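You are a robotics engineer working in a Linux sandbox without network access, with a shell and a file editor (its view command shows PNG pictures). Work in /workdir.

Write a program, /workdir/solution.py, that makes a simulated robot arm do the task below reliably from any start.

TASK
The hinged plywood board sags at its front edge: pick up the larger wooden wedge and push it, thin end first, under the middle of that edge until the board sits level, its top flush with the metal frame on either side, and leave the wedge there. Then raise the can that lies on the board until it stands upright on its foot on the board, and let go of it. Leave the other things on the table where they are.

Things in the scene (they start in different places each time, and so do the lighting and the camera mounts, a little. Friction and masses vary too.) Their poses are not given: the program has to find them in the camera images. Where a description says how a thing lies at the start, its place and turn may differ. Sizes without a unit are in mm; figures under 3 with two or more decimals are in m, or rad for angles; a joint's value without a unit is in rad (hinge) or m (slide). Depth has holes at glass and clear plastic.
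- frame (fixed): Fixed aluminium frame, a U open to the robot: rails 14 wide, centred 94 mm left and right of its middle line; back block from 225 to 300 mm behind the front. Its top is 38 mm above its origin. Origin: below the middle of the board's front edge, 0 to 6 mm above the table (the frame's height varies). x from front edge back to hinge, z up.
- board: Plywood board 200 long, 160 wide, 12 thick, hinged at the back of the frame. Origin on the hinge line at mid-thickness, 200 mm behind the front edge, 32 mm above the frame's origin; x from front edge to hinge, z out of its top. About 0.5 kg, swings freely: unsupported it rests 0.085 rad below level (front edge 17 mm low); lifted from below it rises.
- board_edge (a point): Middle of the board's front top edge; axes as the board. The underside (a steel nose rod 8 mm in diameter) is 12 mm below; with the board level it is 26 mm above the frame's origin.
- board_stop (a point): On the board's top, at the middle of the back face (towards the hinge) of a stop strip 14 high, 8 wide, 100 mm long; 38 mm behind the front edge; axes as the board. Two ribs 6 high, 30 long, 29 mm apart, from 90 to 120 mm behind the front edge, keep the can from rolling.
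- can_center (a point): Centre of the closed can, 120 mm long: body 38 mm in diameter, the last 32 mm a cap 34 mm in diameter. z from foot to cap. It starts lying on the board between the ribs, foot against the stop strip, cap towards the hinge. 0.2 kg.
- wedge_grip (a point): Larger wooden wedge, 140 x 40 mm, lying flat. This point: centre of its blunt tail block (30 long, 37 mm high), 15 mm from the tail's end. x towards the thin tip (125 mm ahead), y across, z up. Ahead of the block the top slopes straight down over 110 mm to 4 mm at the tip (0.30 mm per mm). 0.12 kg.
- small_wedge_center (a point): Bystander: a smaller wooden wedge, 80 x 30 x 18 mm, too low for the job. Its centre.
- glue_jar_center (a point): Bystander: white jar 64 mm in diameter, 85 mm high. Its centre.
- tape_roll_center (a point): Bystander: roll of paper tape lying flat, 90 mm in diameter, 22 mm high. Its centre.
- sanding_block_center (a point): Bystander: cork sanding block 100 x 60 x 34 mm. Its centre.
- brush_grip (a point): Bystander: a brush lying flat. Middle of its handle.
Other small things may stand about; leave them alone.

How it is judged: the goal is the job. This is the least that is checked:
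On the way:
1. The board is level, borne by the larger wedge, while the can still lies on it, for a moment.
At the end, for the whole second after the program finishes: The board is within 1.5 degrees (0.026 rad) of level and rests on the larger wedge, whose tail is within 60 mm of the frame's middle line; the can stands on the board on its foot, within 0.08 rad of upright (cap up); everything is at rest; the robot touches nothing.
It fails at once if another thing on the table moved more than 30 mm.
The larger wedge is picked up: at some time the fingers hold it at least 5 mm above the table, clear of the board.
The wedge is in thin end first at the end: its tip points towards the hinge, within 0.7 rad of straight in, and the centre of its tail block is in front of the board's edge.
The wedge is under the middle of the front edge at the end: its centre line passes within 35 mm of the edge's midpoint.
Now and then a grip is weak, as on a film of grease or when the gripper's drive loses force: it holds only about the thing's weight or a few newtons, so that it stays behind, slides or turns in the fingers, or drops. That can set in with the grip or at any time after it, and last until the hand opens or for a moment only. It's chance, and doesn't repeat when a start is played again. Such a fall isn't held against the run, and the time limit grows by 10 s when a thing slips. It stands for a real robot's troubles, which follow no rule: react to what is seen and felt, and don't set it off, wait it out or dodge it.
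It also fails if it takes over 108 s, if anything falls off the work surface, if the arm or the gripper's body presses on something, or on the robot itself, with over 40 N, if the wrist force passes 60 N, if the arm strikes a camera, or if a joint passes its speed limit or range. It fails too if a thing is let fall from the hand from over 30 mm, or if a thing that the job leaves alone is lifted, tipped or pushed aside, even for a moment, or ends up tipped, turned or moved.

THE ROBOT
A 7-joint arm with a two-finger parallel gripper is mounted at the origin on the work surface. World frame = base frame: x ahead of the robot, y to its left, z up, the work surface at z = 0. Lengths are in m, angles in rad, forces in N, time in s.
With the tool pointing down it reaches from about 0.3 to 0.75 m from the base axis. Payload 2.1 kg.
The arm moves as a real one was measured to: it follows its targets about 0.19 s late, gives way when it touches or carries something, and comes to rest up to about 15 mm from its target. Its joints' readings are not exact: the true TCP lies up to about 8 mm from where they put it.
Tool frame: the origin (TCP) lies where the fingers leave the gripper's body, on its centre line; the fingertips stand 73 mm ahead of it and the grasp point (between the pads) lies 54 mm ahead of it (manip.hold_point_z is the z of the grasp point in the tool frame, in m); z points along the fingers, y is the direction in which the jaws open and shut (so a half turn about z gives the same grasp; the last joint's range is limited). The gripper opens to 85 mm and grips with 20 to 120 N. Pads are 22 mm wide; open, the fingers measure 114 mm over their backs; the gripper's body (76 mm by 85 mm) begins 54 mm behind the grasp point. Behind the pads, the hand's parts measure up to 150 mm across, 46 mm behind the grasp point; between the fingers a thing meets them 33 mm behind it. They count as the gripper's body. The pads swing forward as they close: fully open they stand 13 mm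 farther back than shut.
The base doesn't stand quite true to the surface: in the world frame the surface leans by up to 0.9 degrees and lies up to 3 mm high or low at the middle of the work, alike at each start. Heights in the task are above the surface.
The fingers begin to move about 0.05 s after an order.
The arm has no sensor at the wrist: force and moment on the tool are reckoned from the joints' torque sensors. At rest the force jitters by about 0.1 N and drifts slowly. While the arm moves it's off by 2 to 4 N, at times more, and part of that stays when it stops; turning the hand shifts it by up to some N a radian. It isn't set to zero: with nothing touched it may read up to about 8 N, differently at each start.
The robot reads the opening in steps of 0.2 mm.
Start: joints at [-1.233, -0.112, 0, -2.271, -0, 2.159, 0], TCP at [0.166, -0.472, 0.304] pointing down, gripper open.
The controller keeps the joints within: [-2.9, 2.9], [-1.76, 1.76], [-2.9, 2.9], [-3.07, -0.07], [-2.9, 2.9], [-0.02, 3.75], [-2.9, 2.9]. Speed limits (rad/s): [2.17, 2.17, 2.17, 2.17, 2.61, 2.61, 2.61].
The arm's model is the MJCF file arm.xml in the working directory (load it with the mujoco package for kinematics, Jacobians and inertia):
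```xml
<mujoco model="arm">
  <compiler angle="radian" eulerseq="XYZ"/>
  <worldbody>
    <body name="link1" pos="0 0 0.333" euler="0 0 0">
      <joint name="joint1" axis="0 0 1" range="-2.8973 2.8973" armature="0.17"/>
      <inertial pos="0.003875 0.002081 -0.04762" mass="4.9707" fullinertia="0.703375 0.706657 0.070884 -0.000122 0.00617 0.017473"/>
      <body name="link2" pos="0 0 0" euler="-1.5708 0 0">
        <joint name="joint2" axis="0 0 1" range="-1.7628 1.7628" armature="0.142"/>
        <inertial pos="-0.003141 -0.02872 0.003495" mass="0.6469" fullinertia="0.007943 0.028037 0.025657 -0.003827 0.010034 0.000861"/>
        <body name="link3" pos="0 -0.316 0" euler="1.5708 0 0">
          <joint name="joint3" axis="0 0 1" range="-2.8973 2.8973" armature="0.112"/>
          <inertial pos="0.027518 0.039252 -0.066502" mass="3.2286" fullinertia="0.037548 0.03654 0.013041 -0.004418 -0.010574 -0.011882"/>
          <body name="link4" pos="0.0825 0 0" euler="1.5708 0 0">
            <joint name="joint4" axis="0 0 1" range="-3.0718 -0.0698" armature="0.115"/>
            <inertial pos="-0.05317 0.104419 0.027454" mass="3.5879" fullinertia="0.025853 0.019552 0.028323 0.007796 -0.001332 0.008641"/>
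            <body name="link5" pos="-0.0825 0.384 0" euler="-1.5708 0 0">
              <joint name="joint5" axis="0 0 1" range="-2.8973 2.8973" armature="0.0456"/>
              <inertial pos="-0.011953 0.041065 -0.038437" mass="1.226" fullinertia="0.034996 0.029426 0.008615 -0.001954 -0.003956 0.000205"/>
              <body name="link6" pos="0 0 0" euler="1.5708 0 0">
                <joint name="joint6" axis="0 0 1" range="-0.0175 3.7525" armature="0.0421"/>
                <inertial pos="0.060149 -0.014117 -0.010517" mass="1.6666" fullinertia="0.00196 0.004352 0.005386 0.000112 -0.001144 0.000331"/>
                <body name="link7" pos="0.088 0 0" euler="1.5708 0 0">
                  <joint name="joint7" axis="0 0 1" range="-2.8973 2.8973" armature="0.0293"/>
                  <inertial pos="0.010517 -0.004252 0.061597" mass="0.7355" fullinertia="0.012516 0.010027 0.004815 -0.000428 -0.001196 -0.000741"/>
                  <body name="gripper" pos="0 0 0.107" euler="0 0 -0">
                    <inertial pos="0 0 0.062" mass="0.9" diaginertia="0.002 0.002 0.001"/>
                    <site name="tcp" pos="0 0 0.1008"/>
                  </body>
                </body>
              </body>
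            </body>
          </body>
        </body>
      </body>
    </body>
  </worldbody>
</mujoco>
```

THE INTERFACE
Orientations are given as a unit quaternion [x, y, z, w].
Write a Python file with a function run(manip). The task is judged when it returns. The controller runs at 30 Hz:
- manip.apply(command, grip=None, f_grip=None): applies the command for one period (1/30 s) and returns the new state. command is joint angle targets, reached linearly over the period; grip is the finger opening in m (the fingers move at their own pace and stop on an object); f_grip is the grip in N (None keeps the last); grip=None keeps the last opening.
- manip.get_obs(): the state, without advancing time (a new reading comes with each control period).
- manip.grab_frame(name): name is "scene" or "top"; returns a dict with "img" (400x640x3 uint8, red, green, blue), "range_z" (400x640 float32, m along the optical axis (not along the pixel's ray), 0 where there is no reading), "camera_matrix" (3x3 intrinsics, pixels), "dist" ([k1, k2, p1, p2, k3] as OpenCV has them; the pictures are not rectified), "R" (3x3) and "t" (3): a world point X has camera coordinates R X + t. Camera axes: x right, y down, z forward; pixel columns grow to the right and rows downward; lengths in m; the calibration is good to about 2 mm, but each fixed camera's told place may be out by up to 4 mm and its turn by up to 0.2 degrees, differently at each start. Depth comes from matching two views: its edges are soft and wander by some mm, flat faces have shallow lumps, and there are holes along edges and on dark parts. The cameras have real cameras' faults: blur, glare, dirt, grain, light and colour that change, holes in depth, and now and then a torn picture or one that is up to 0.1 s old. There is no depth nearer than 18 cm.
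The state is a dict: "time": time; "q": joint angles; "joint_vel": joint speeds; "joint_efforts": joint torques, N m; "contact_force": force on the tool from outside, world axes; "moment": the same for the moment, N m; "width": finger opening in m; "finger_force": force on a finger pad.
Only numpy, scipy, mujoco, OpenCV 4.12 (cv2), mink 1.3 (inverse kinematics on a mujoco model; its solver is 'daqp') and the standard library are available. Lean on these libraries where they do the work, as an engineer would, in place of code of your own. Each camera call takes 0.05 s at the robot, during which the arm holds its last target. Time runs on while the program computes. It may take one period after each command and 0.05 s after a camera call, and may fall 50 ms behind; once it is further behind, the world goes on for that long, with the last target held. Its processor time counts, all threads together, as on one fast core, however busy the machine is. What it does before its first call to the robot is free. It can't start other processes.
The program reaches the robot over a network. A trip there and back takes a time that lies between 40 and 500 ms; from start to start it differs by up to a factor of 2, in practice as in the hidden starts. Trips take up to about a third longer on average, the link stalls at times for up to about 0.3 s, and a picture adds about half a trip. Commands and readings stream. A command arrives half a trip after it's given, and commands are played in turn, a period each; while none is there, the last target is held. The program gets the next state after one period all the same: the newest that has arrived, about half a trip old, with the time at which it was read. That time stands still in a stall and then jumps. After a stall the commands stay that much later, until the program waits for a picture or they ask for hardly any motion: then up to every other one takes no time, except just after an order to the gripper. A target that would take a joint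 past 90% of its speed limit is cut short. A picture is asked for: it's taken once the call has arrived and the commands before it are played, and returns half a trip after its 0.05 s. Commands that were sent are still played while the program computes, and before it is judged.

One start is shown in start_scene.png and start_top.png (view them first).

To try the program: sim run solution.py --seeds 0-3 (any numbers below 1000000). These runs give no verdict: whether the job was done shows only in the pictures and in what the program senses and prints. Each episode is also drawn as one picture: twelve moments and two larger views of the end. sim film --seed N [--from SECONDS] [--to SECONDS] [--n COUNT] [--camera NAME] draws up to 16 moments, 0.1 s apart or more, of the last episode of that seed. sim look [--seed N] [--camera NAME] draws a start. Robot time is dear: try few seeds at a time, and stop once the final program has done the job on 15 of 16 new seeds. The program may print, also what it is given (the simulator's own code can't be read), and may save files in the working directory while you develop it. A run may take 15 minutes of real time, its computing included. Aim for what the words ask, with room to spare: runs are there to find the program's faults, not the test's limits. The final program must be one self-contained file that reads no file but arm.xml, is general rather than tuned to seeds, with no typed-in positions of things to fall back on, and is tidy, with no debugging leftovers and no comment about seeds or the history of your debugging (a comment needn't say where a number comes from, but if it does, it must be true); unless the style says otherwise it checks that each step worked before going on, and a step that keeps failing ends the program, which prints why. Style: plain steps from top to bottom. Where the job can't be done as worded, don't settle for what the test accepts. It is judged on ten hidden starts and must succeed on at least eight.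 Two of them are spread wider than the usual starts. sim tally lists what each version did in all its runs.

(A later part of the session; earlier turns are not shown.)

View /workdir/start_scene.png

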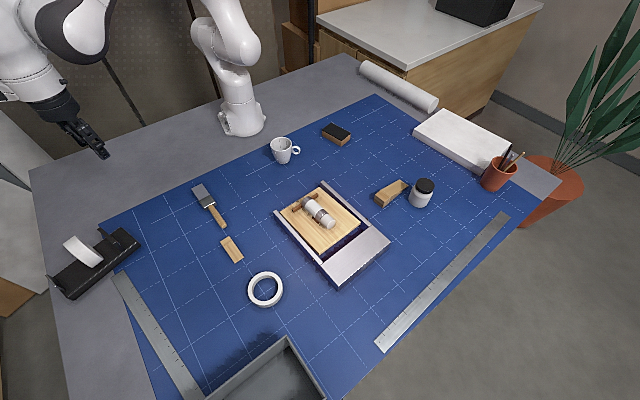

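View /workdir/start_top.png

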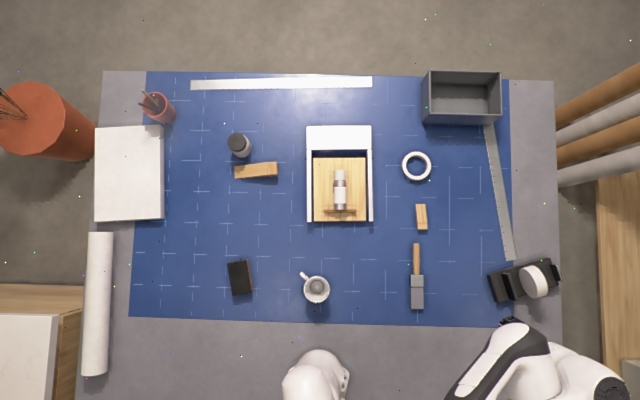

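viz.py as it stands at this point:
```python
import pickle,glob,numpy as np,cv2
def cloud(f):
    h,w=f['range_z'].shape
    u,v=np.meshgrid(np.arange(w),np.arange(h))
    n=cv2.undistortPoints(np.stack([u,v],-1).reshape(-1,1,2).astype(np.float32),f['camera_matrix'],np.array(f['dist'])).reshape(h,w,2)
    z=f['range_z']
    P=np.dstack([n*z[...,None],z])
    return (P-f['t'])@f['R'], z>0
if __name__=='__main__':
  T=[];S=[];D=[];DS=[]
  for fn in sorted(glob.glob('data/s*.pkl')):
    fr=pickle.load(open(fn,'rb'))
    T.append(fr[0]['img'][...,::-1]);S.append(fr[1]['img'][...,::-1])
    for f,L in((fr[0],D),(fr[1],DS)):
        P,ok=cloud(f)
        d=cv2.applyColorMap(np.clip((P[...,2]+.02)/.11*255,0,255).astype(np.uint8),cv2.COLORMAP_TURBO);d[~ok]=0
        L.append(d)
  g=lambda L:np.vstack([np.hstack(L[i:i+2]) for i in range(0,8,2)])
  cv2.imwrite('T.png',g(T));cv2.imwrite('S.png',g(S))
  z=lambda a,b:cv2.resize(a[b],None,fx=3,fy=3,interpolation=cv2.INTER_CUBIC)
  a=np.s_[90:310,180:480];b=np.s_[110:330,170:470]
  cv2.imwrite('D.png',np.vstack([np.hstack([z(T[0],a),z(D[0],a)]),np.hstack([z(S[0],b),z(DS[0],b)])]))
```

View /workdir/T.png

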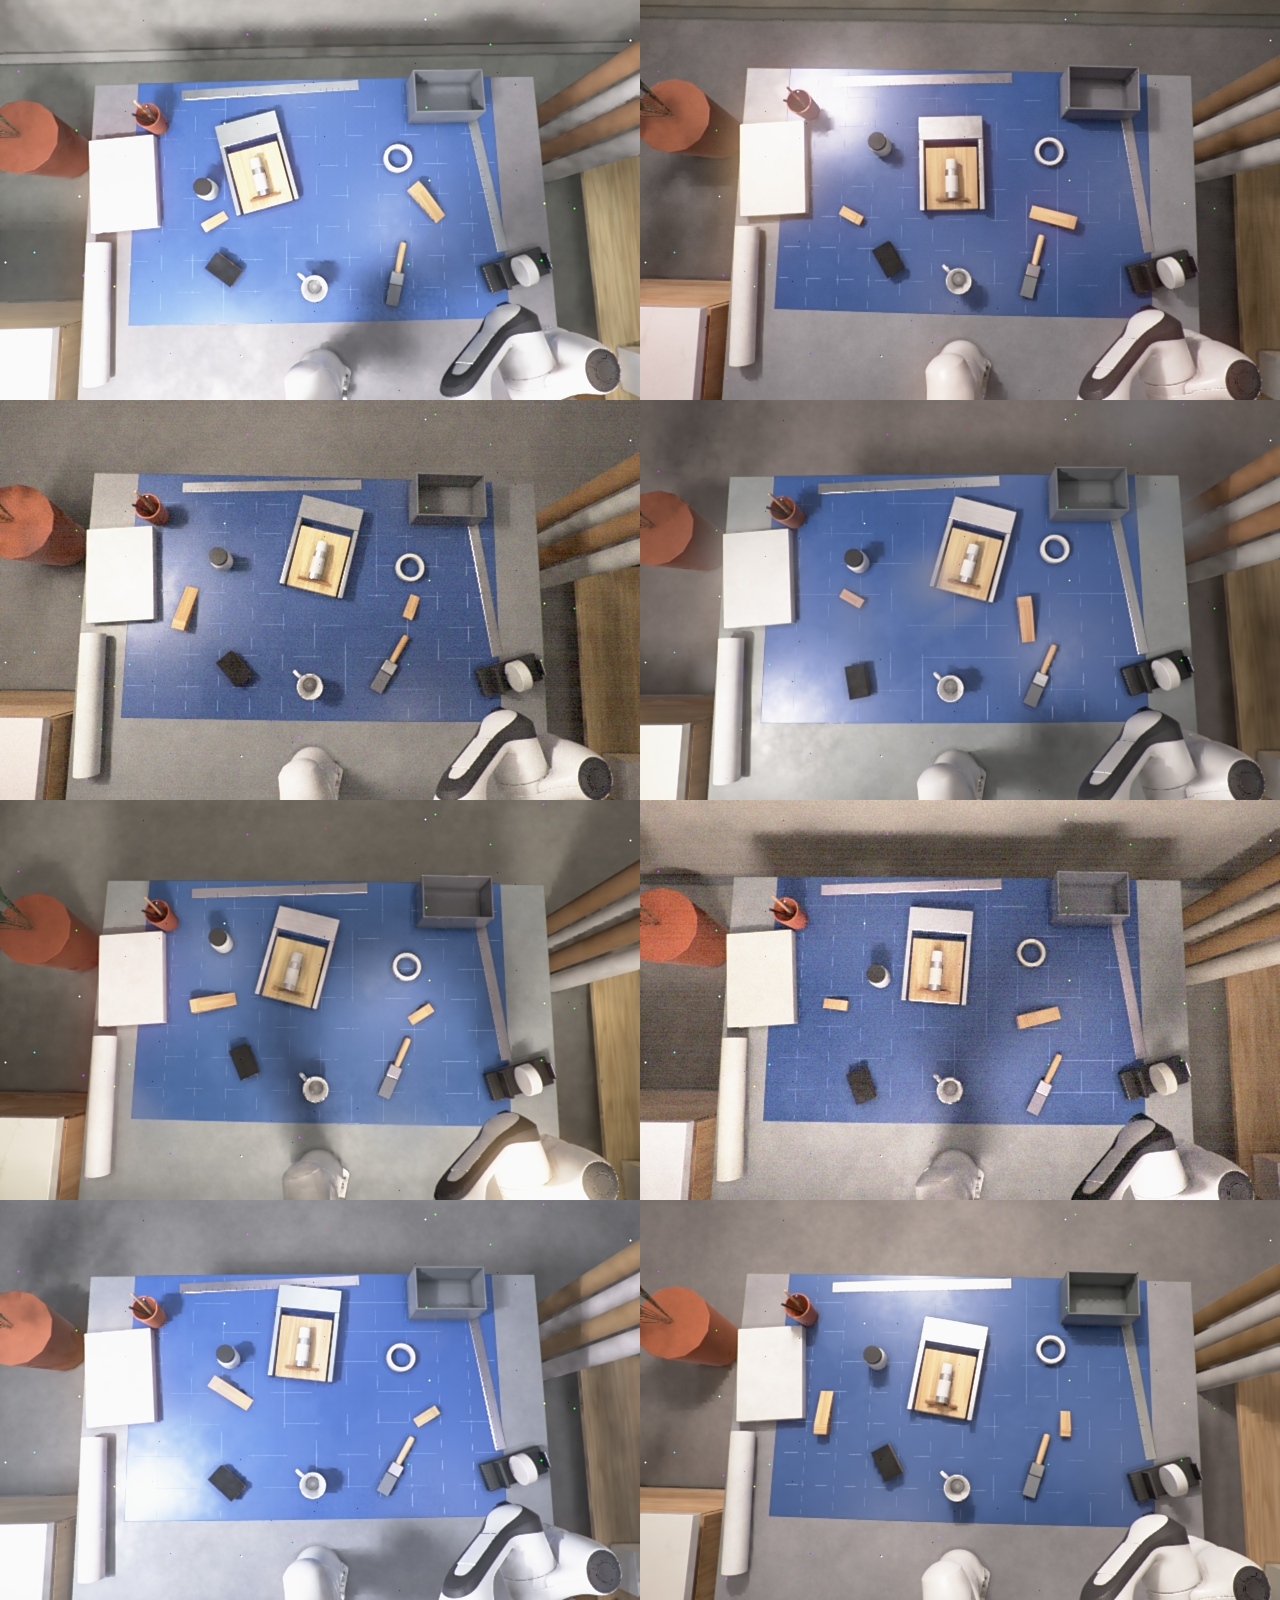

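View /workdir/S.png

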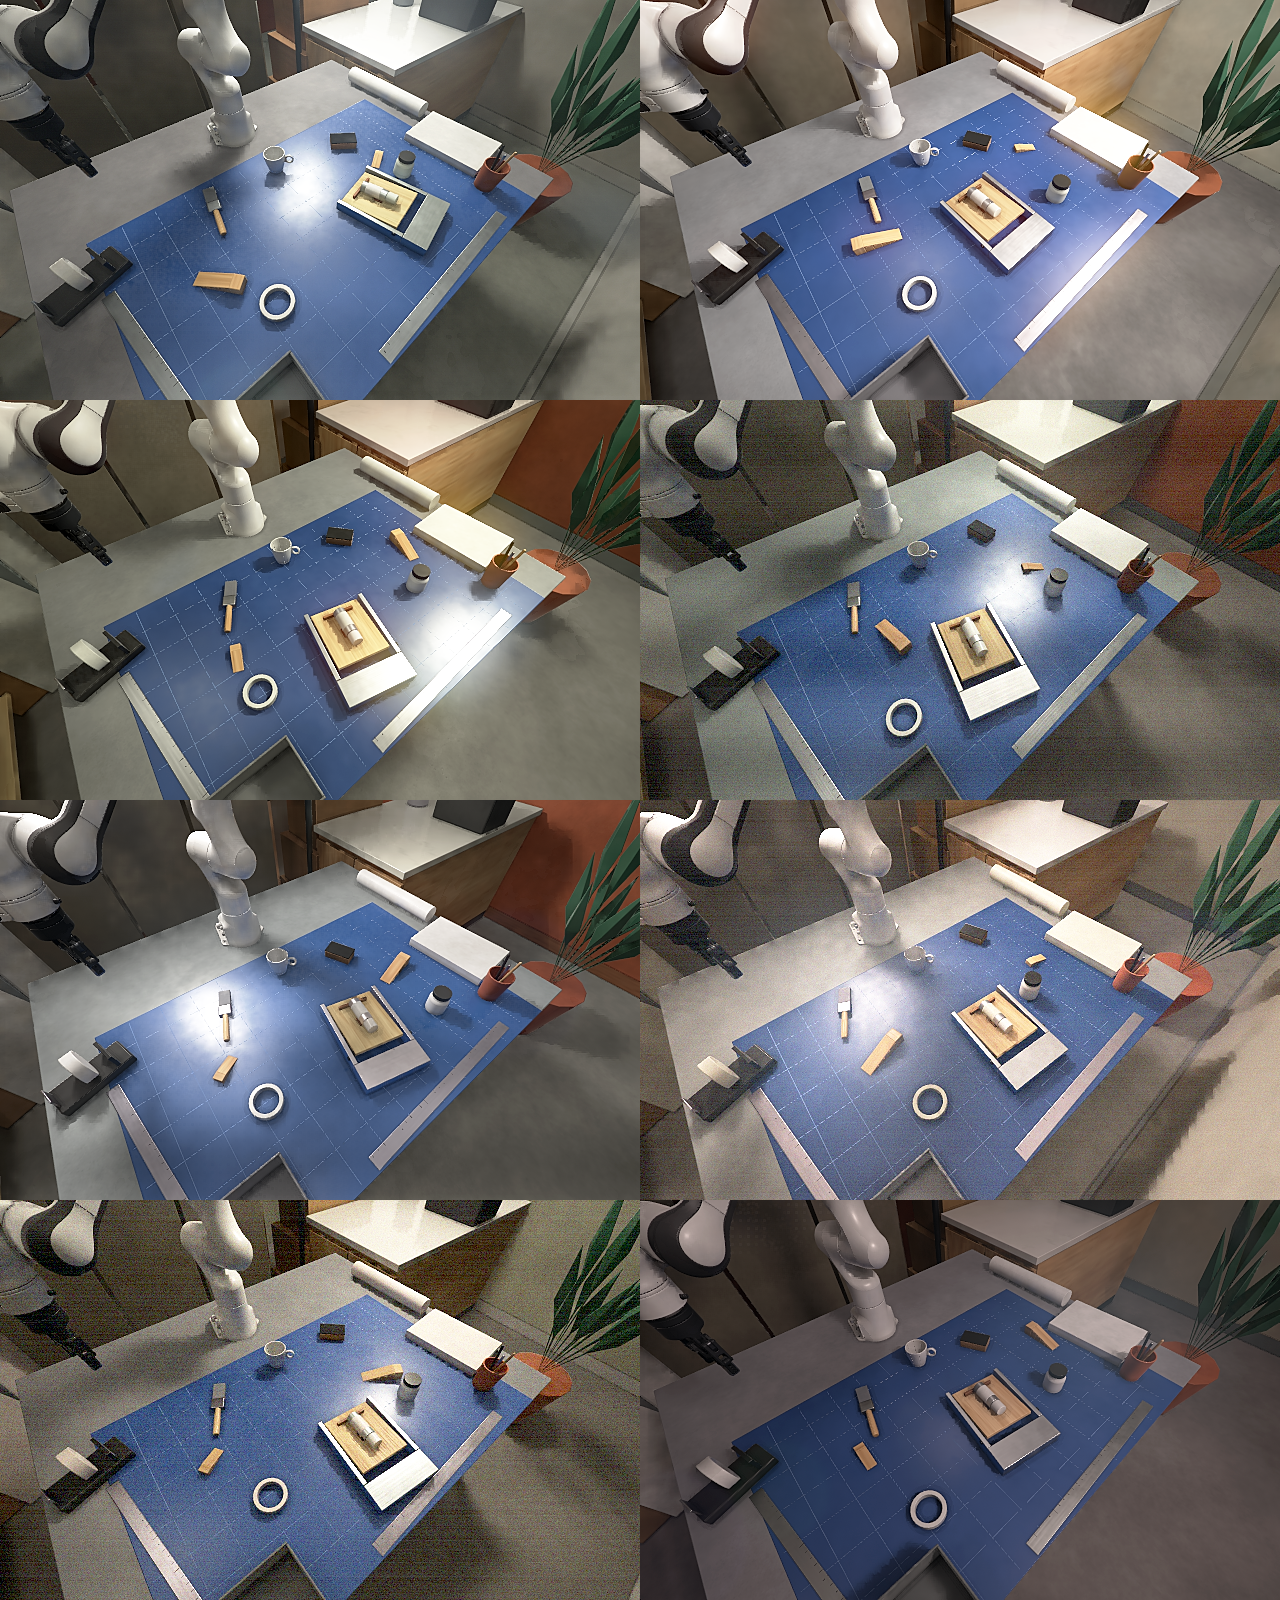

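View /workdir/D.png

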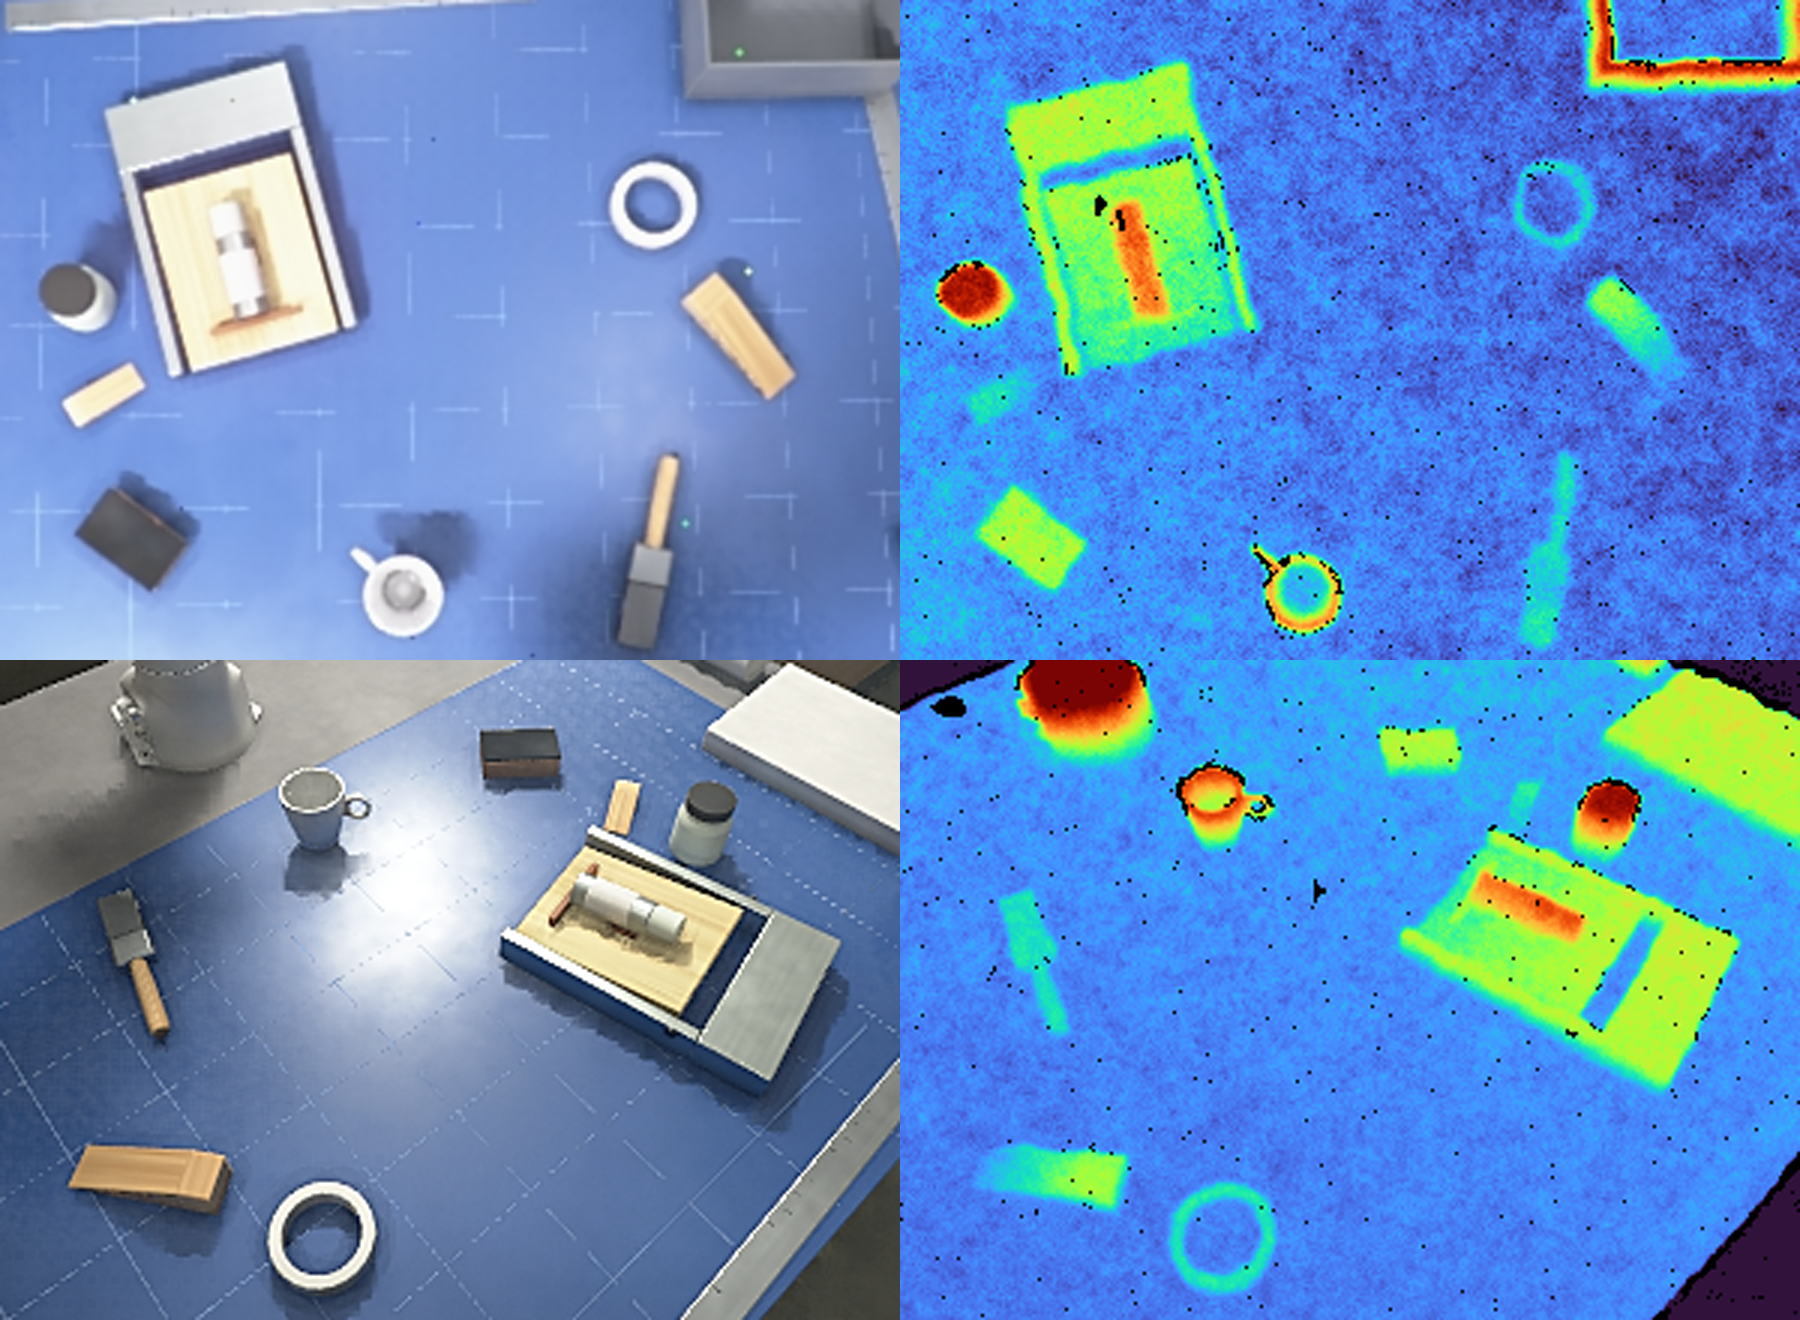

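```bash
cd /workdir; cat > an.py <<'E'
from viz import *
np.set_printoptions(precision=2,suppress=True,linewidth=200)
ims=[]
for fn in sorted(glob.glob('data/s*.pkl')):
    fr=pickle.load(open(fn,'rb'));row=[]
    for k in(0,1):
        C=[cloud(f) for f in fr[k::2]]
        P=np.mean([c[0] for c in C],0);ok=np.all([c[1] for c in C],0)
        m=ok&(P[...,0]>.2)&(P[...,0]<.85)&(abs(P[...,1])<.48)&(abs(P[...,2])<.02)
        A=np.dstack([P[...,0]-.5,P[...,1],np.ones(ok.shape)])
        mm=m
        for i in range(6):
            c=np.linalg.lstsq(A[mm],P[...,2][mm],rcond=None)[0];r=P[...,2]-A@c;s=1.48*np.median(abs(r[mm]));mm=m&(abs(r)<2.5*s)
        d=(C[0][0]-C[3][0])[...,2]
        per=[np.linalg.lstsq(A[mm],cc[0][...,2][mm],rcond=None)[0][2]*1e3 for cc in C]
        print(k,c*1e3,'sd',round(s*1e3,2),'temporal',round(d[mm].std()/1.414*1e3,2),np.array(per),'valid',ok[100:300,180:460].mean().round(3))
        im=cv2.applyColorMap(np.clip((r+.006)/.012*255,0,255).astype(np.uint8),cv2.COLORMAP_TURBO);im[~ok]=0;row.append(im)
    ims.append(np.hstack(row))
cv2.imwrite('D.png',np.vstack(ims[:2]+ims[6:]))
E
python an.py
```

View /workdir/D.png

```text
0 [-5.84 10.12 -2.82] sd 1.96 temporal 3.16 [-2.72 -2.78 -2.79 -2.98] valid 0.971
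1 [-4.51  8.48 -0.02] sd 1.14 temporal 1.83 [-0.05 -0.06  0.01 -0.  ] valid 0.955
0 [-5.12  3.46  3.08] sd 1.97 temporal 3.15 [3.14 3.04 3.11 3.02] valid 0.972
1 [-4.4   4.94 -1.86] sd 1.23 temporal 1.96 [-1.86 -1.82 -1.89 -1.87] valid 0.959
0 [-2.3   6.27 10.2 ] sd 1.92 temporal 3.14 [10.3  10.11 10.24 10.17] valid 0.957
1 [-4.81 10.1  -0.9 ] sd 1.23 temporal 1.95 [-0.92 -0.93 -0.84 -0.89] valid 0.946
0 [-4.67  7.15  3.57] sd 1.84 temporal 3.02 [3.57 3.6  3.57 3.53] valid 0.973
1 [-8.44  9.04  6.45] sd 1.21 temporal 1.96 [6.42 6.51 6.44 6.42] valid 0.962
0 [-6.39  5.56 -0.33] sd 1.95 temporal 3.17 [-0.38 -0.33 -0.36 -0.25] valid 0.967
1 [-6.64  7.42  4.05] sd 1.2 temporal 1.92 [3.97 4.05 4.11 4.06] valid 0.958
0 [-4.16  3.29 -0.39] sd 1.92 temporal 3.12 [-0.38 -0.43 -0.37 -0.39] valid 0.972
1 [-3.73  6.    2.4 ] sd 1.23 temporal 1.93 [2.42 2.34 2.43 2.41] valid 0.963
0 [-5.12  6.27 -4.8 ] sd 1.96 temporal 3.12 [-4.67 -4.87 -4.84 -4.8 ] valid 0.964
1 [-7.1   5.38  1.99] sd 1.2 temporal 1.95 [1.97 2.   1.98 2.01] valid 0.951
0 [-2.7   5.55  2.3 ] sd 1.89 temporal 3.11 [2.25 2.34 2.27 2.32] valid 0.953
1 [-7.62  6.82  2.76] sd 1.18 temporal 1.82 [2.73 2.76 2.78 2.77] valid 0.964
```

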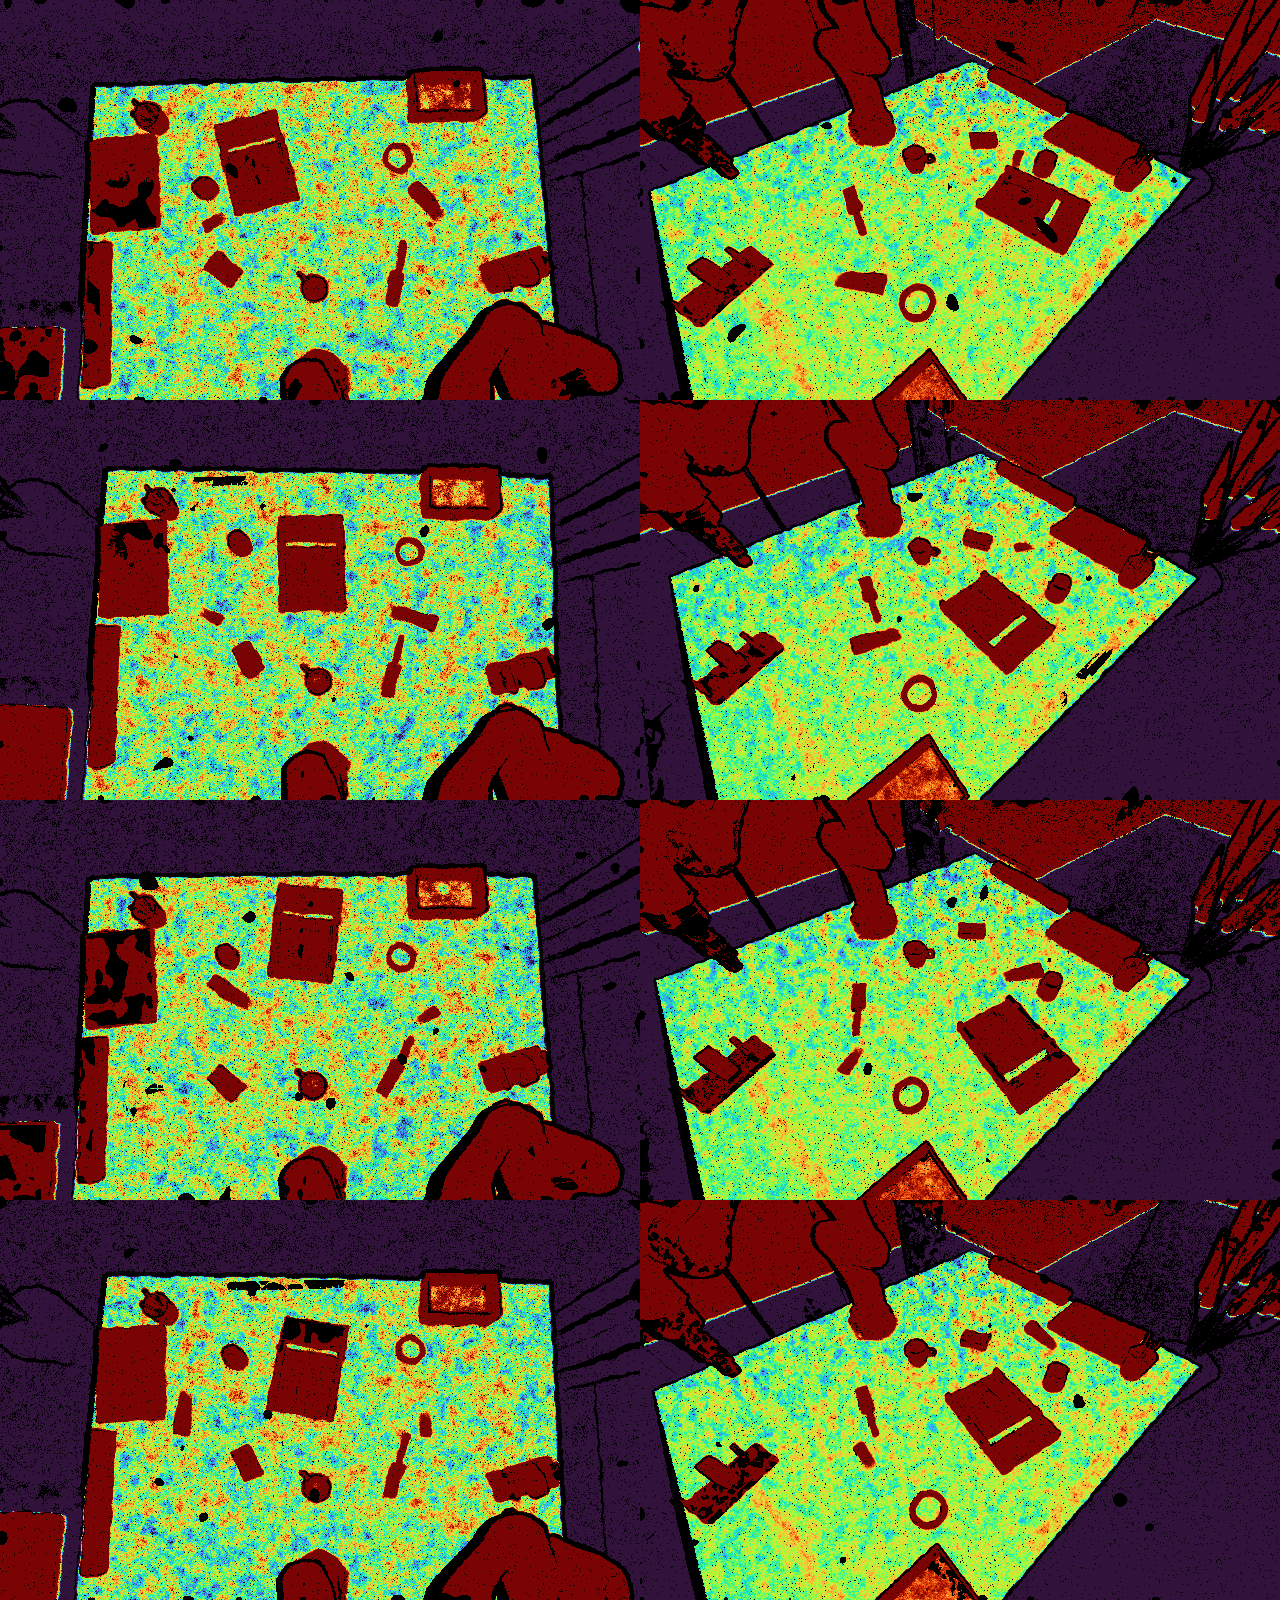

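```bash
cd /workdir; python -c "
import mujoco,mink,scipy,numpy;print(mujoco.__version__,scipy.__version__,numpy.__version__);print(mujoco.mj_multiRay.__doc__)"
cat > per.py <<'E'
import numpy as np, cv2, time
from scipy.spatial import ConvexHull
from scipy.spatial.transform import Rotation as Rot
from scipy.optimize import least_squares
def pose(p=(0,0,0),yaw=0,pitch=0,roll=0):
    T=np.eye(4);T[:3,:3]=Rot.from_euler('ZYX',[yaw,pitch,roll]).as_matrix();T[:3,3]=p;return T
def moved(T,P): return np.asarray(P)@T[:3,:3].T+T[:3,3]
class Solid:
    def __init__(s,c):
        s.corners=np.array(c,float)/1000;s.planes=np.unique(ConvexHull(s.corners).equations.round(7),axis=0)
def box(x,y,z): return Solid([(a,b,c) for a in x for b in y for c in z])
def rod(r,z): return Solid([(r*np.cos(a),r*np.sin(a),c) for a in np.arange(12)*np.pi/6 for c in z])
FRAME=[box((0,225),(87,101),(-6,38)),box((0,225),(-101,-87),(-6,38)),box((225,300),(-101,101),(-6,38))]
BOARD=[box((-200,0),(-80,80),(-6,6)),box((-170,-162),(-50,50),(6,20))]
CAN=[rod(19.4,(-60,28)),rod(17.4,(28,60))]
WEDGE=[Solid([(x,y,z) for y in(-20,20) for x,z in((-15,0),(-15,37),(15,37),(125,4),(125,0))])]
def cast(o,rays,parts,depth):
    for T,solids in parts:
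        for s in solids:
            n=s.planes[:,:3]@T[:3,:3].T
            gap=-(s.planes[:,3]+n@(o-T[:3,3]))
            den=n.astype(np.float32)@rays.T
            with np.errstate(all='ignore'): t=gap.astype(np.float32)[:,None]/den
            en=np.where(den<0,t,0).max(0);lv=np.where(den>0,t,9).min(0)
            depth=np.where((en<lv)&(en<depth),en,depth)
    return depth
def med(fr):
    d=np.stack([f['range_z'] for f in fr]);n=(d>0).sum(0)
    return np.where(n>0,d.sum(0)/np.maximum(n,1),np.nan)
class Cam:
    def __init__(s,fr):
        f=fr[0];s.f=f;s.raw=med(fr)
        u,v=np.meshgrid(np.arange(640.),np.arange(400.))
        n=cv2.undistortPoints(np.stack([u,v],-1).reshape(-1,1,2),f['camera_matrix'],np.array(f['dist'])).reshape(400,640,2)
        rays=np.dstack([n,np.ones((400,640))])@f['R'];o=-f['R'].T@f['t']
        P=(o+rays*s.raw[...,None])[::2,::2].reshape(-1,3)
        P=P[(np.hypot(P[:,0]-.5,P[:,1]*.7)<.33)&(abs(P[:,2])<.025)]
        A=np.c_[P[:,0]-.5,P[:,1],np.ones(len(P))];k=np.ones(len(P),bool)
        for tol in(.008,.005,.005,.005):
            c=np.linalg.lstsq(A[k],P[k,2],rcond=None)[0];k=abs(P[:,2]-A@c)<tol
        s.scale=o[2]/(o[2]-c[2]);s.L=L=Rot.from_rotvec([-c[1],c[0],0]).as_matrix()
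        m=np.array([.5,0,0]);s.o=L@(o-m)+m;s.rays=(rays@L.T).astype(np.float32)
        s.depth=s.raw*s.scale
        s.depth*=1; 
    def pts(s): return s.o+s.rays*s.depth[...,None]
    def proj(s,P):
        f=s.f;Q=(np.array(P,float)-s.o)@s.L@f['R'].T
        return cv2.projectPoints(Q,np.zeros(3),np.zeros(3),f['camera_matrix'],np.array(f['dist']))[0].reshape(-1,2)
def fit(cams,build,x0,step,blur=1.2,fixed=[]):
    W=[]
    for c in cams:
        uv=c.proj(np.vstack([moved(T,s.corners) for T,ss in build(x0) for s in ss]))
        lo=np.maximum(uv.min(0).astype(int)-7,0);hi=uv.max(0).astype(int)+8
        w=np.s_[lo[1]:hi[1],lo[0]:hi[0]];r=c.rays[w].reshape(-1,3);d=c.depth[w]
        W.append((c,r,d,cast(c.o,r,fixed,-c.o[2]/r[:,2]),np.isfinite(d)))
    def res(x):
        parts=build(x)
        return np.concatenate([(cv2.GaussianBlur(cast(c.o,r,parts,b).reshape(d.shape),(0,0),blur)-d)[ok] for c,r,d,b,ok in W])
    def jac(x): return np.stack([(res(x+e)-res(x-e))/(2*e.sum()) for e in np.diag(step)],1)
    r=least_squares(res,x0,jac,loss='cauchy',f_scale=.005,x_scale=step,max_nfev=8,ftol=1e-3)
    return r.x,r.cost/len(r.fun)*1e6
CELL=.004;LO=np.array([.1,-.6]);SH=(225,300)
def hmap(cams):
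    P=np.vstack([c.pts().reshape(-1,3) for c in cams]);P=P[np.isfinite(P[:,2])]
    ij=np.round((P[:,:2]-LO)/CELL).astype(int);k=((ij>=0)&(ij<SH)).all(1)&(P[:,2]>-.02)&(P[:,2]<.2)
    H=np.full(SH,-1,np.float32);np.maximum.at(H,tuple(ij[k].T),P[k,2])
    for i in range(3): H=np.where(H<-.5,cv2.dilate(H,np.ones((3,3))),H)
    return cv2.medianBlur(np.maximum(H,0),3)
def search(H,build,yaws,centre,size):
    n=int(size/CELL);g=np.arange(-n,n+1)*CELL;X,Y=np.meshgrid(g,g,indexing='ij')
    rays=np.stack([X,Y,-20*np.ones_like(X)],-1).reshape(-1,3).astype(np.float32)/20
    t=(20-cast(np.array([centre,0,20.]),rays,build,np.full(len(rays),8.9+11.1))).reshape(X.shape).astype(np.float32)
    return t
E
sed -i 's/t,9)/t,99)/' per.py
cat > t1.py <<'E'
from per import *
import pickle,glob
np.set_printoptions(precision=1,suppress=True,linewidth=200)
def station(x):
    F=pose((x[0],x[1],x[3]),x[2]);B=F@pose((.2,0,.032),0,x[4]);return [(F,FRAME),(B,BOARD),(B@pose((-.102,0,.025),0,np.pi/2),CAN)]
def wed(x): return [(pose((x[0],x[1],0),x[2]),WEDGE)]
def find(H,parts,yaws,centre,size):
    t=search(H,parts,yaws,centre,size);n=len(t)//2;m=cv2.dilate((t>.001).astype(np.float32),np.ones((5,5)));out=[]
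    Hp=cv2.copyMakeBorder(H,n,n,n,n,cv2.BORDER_CONSTANT,value=0)
    for y in yaws:
        M=cv2.getRotationMatrix2D((n,n),np.degrees(y),1);tt,mm=[cv2.warpAffine(a,M,t.shape) for a in(t,m)]
        s=cv2.matchTemplate(Hp,tt,cv2.TM_SQDIFF,mask=mm)/(mm**2).sum();out.append(s)
    out=np.array(out);k,i,j=np.unravel_index(out.argmin(),out.shape);b=out.min()
    flip=out[(k+len(yaws)//2)%len(yaws),i-3:i+4,j-3:j+4].min()
    out[:,max(i-12,0):i+12,max(j-12,0):j+12]=9
    print('  match',np.sqrt([b,flip,out.min()])*1e3)
    y=yaws[k];return np.r_[LO+CELL*np.array([i,j])-centre*np.array([np.cos(y),np.sin(y)]),y]
ims=[];Hs=[]
for fn in sorted(glob.glob('data/s*.pkl')):
    fr=pickle.load(open(fn,'rb'));t0=time.time();cams=[Cam(fr[0::2]),Cam(fr[1::2])];H=hmap(cams);t1=time.time()
    f0=find(H,station([0,0,0,.003,-.085]),np.arange(-1,1,.07),.15,.2)
    w0=find(H,wed([0,0,0]),np.arange(36)*np.pi/18,.055,.09);t2=time.time();row=[]
    for c in cams:
        f,cf=fit([c],station,np.r_[f0,.003,-.085],np.array([.0015,.0015,.01,.001,.005]))
        w,cw=fit([c],wed,w0,np.array([.002,.002,.03]))
        print(f*1e3,round(cf,1),w*1e3,round(cw,1))
        im=cv2.resize(c.f['img'][...,::-1],None,fx=4,fy=4,interpolation=cv2.INTER_CUBIC)
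        for T,ss in station(f)+wed(w):
            for s in ss:
                for p in c.proj(moved(T,s.corners)): cv2.circle(im,tuple(((p+.5)*4).astype(int).tolist()),1,(0,0,255),-1)
        for p,r in((moved(station(f)[0][0],[[.15,0,.03]]),240),(moved(wed(w)[0][0],[[.055,0,.02]]),140)):
            u=c.proj(p)[0]*4;row.append(cv2.getRectSubPix(im,(2*r,480),tuple(u)))
    print('  t',t1-t0,t2-t1,time.time()-t2);ims.append(np.hstack(row));Hs.append(cv2.applyColorMap(np.clip(H[::-1,::-1]*2500,0,255).astype(np.uint8),cv2.COLORMAP_TURBO))
cv2.imwrite('D.png',np.vstack(ims[:2]+ims[6:]))
cv2.imwrite('T.png',cv2.resize(np.vstack([np.hstack(Hs[:4]),np.hstack(Hs[4:])]),None,fx=1.5,fy=1.5))
E
OMP_NUM_THREADS=1 python t1.py
```

View /workdir/D.png

View /workdir/T.png

```text
3.10.0 1.16.1 2.3.5
mj_multiRay(m: mujoco._structs.MjModel, d: mujoco._structs.MjData, pnt: typing.Annotated[numpy.typing.NDArray[numpy.float64], "[3, 1]"], vec: typing.Annotated[numpy.typing.NDArray[numpy.float64], "[m, 1]"], geomgroup: typing.Annotated[numpy.typing.NDArray[numpy.uint8], "[6, 1]"] | None, flg_static: bool, bodyexclude: typing.SupportsInt | typing.SupportsIndex, geomid: typing.Annotated[numpy.typing.NDArray[numpy.int32], "[m, 1]", "flags.writeable"], dist: typing.Annotated[numpy.typing.NDArray[numpy.float64], "[m, 1]", "flags.writeable"], normal: typing.Annotated[numpy.typing.NDArray[numpy.float64], "[m, 1]", "flags.writeable"] | None, nray: typing.SupportsInt | typing.SupportsIndex, cutoff: typing.SupportsFloat | typing.SupportsIndex) -> None

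Intersect multiple rays emanating from a single point, compute normals if given. Similar semantics to mj_ray, but vec, normal and dist are arrays. Geoms further than cutoff are ignored.

  match [ 9.7 22.2 20.2]
  match [ 7.3 15.3 10.5]
[509.8 161.4 245.8  -0.6 -82.2] 3.5 [ 559.  -308.9 3873.5] 2.0
[513.4 153.6 251.5   0.2 -90.6] 4.3 [ 564.3 -317.2 3829.2] 1.1
  t 0.5174813270568848 1.2243373394012451 0.9449412822723389
  match [ 8.7 21.9 19.5]
  match [ 5.9 14.3  9.7]
[478.5  34.2  47.7   4.  -82.7] 3.2 [ 447.7 -336.9 1258.3] 2.6
[477.3  37.2  47.4   4.  -94.6] 3.6 [ 449.4 -333.4 1314.1] 1.3
  t 0.4613518714904785 1.5116407871246338 0.8588910102844238
  match [ 9.6 21.6 18.9]
  match [ 6.6 15.6  9.9]
[ 560.9   15.5 -232.3    4.2  -83.7] 2.7 [ 448.2  424.9 6063.7] 2.2
[ 554.4   16.7 -232.5    4.1  -87.5] 2.1 [ 444.2  422.7 6080.5] 9.4
  t 0.3399782180786133 1.2724006175994873 0.989551305770874
  match [ 9.1 21.1 18.9]
  match [ 6.  14.2  9.5]
[ 548.4  -19.2 -273.2   -0.7  -81.6] 2.9 [ 527.3 -216.5 3239.9] 1.8
[ 540.5  -18.8 -273.5   -0.   -85.4] 1.8 [ 516.1 -217.4 3261.8] 1.1
  t 0.34433627128601074 1.2578356266021729 1.4174909591674805
  match [ 9.7 21.9 19.8]
  match [ 5.  14.1  9.1]
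[ 526.2  111.3 -234.3    4.4  -85.4] 3.0 [ 510.1  400.8 4950.8] 2.1
[ 526.   115.1 -235.1    5.5  -86.4] 2.9 [ 509.4  405.9 4929.5] 3.6
  t 0.35559773445129395 1.277101993560791 1.1567156314849854
  match [ 8.3 21.4 19.4]
  match [ 5.9 15.   9.8]
[524.4  64.4 -67.1   1.2 -86.1] 3.0 [ 469.6 -213.1 4958.8] 2.1
[527.8  68.  -71.    1.6 -85.6] 3.6 [ 470.8 -210.5 4964. ] 1.1
  t 0.45346689224243164 1.2018096446990967 1.199052095413208
  match [ 9.  21.6 19.7]
  match [ 6.2 13.6  9.3]
[ 587.3   49.7 -121.7    2.1  -84.5] 3.1 [ 579.5  313.9 4087.5] 2.4
[ 588.1   48.7 -118.4    2.2  -84.9] 5.1 [ 575.6  314.1 4153.8] 8.8
  t 0.4390242099761963 1.4375615119934082 1.330960750579834
  match [ 8.9 21.5 19.3]
  match [ 7.4 15.6  9.9]
[ 478.1   71.9 -154.     3.3  -83.1] 2.8 [422.8 439.2  16.1] 2.2
[ 478.    74.1 -154.2    4.2  -90.3] 4.1 [423.4 442.8 -16.3] 8.9
  t 0.4425351619720459 1.59486722946167 1.1253564357757568
```

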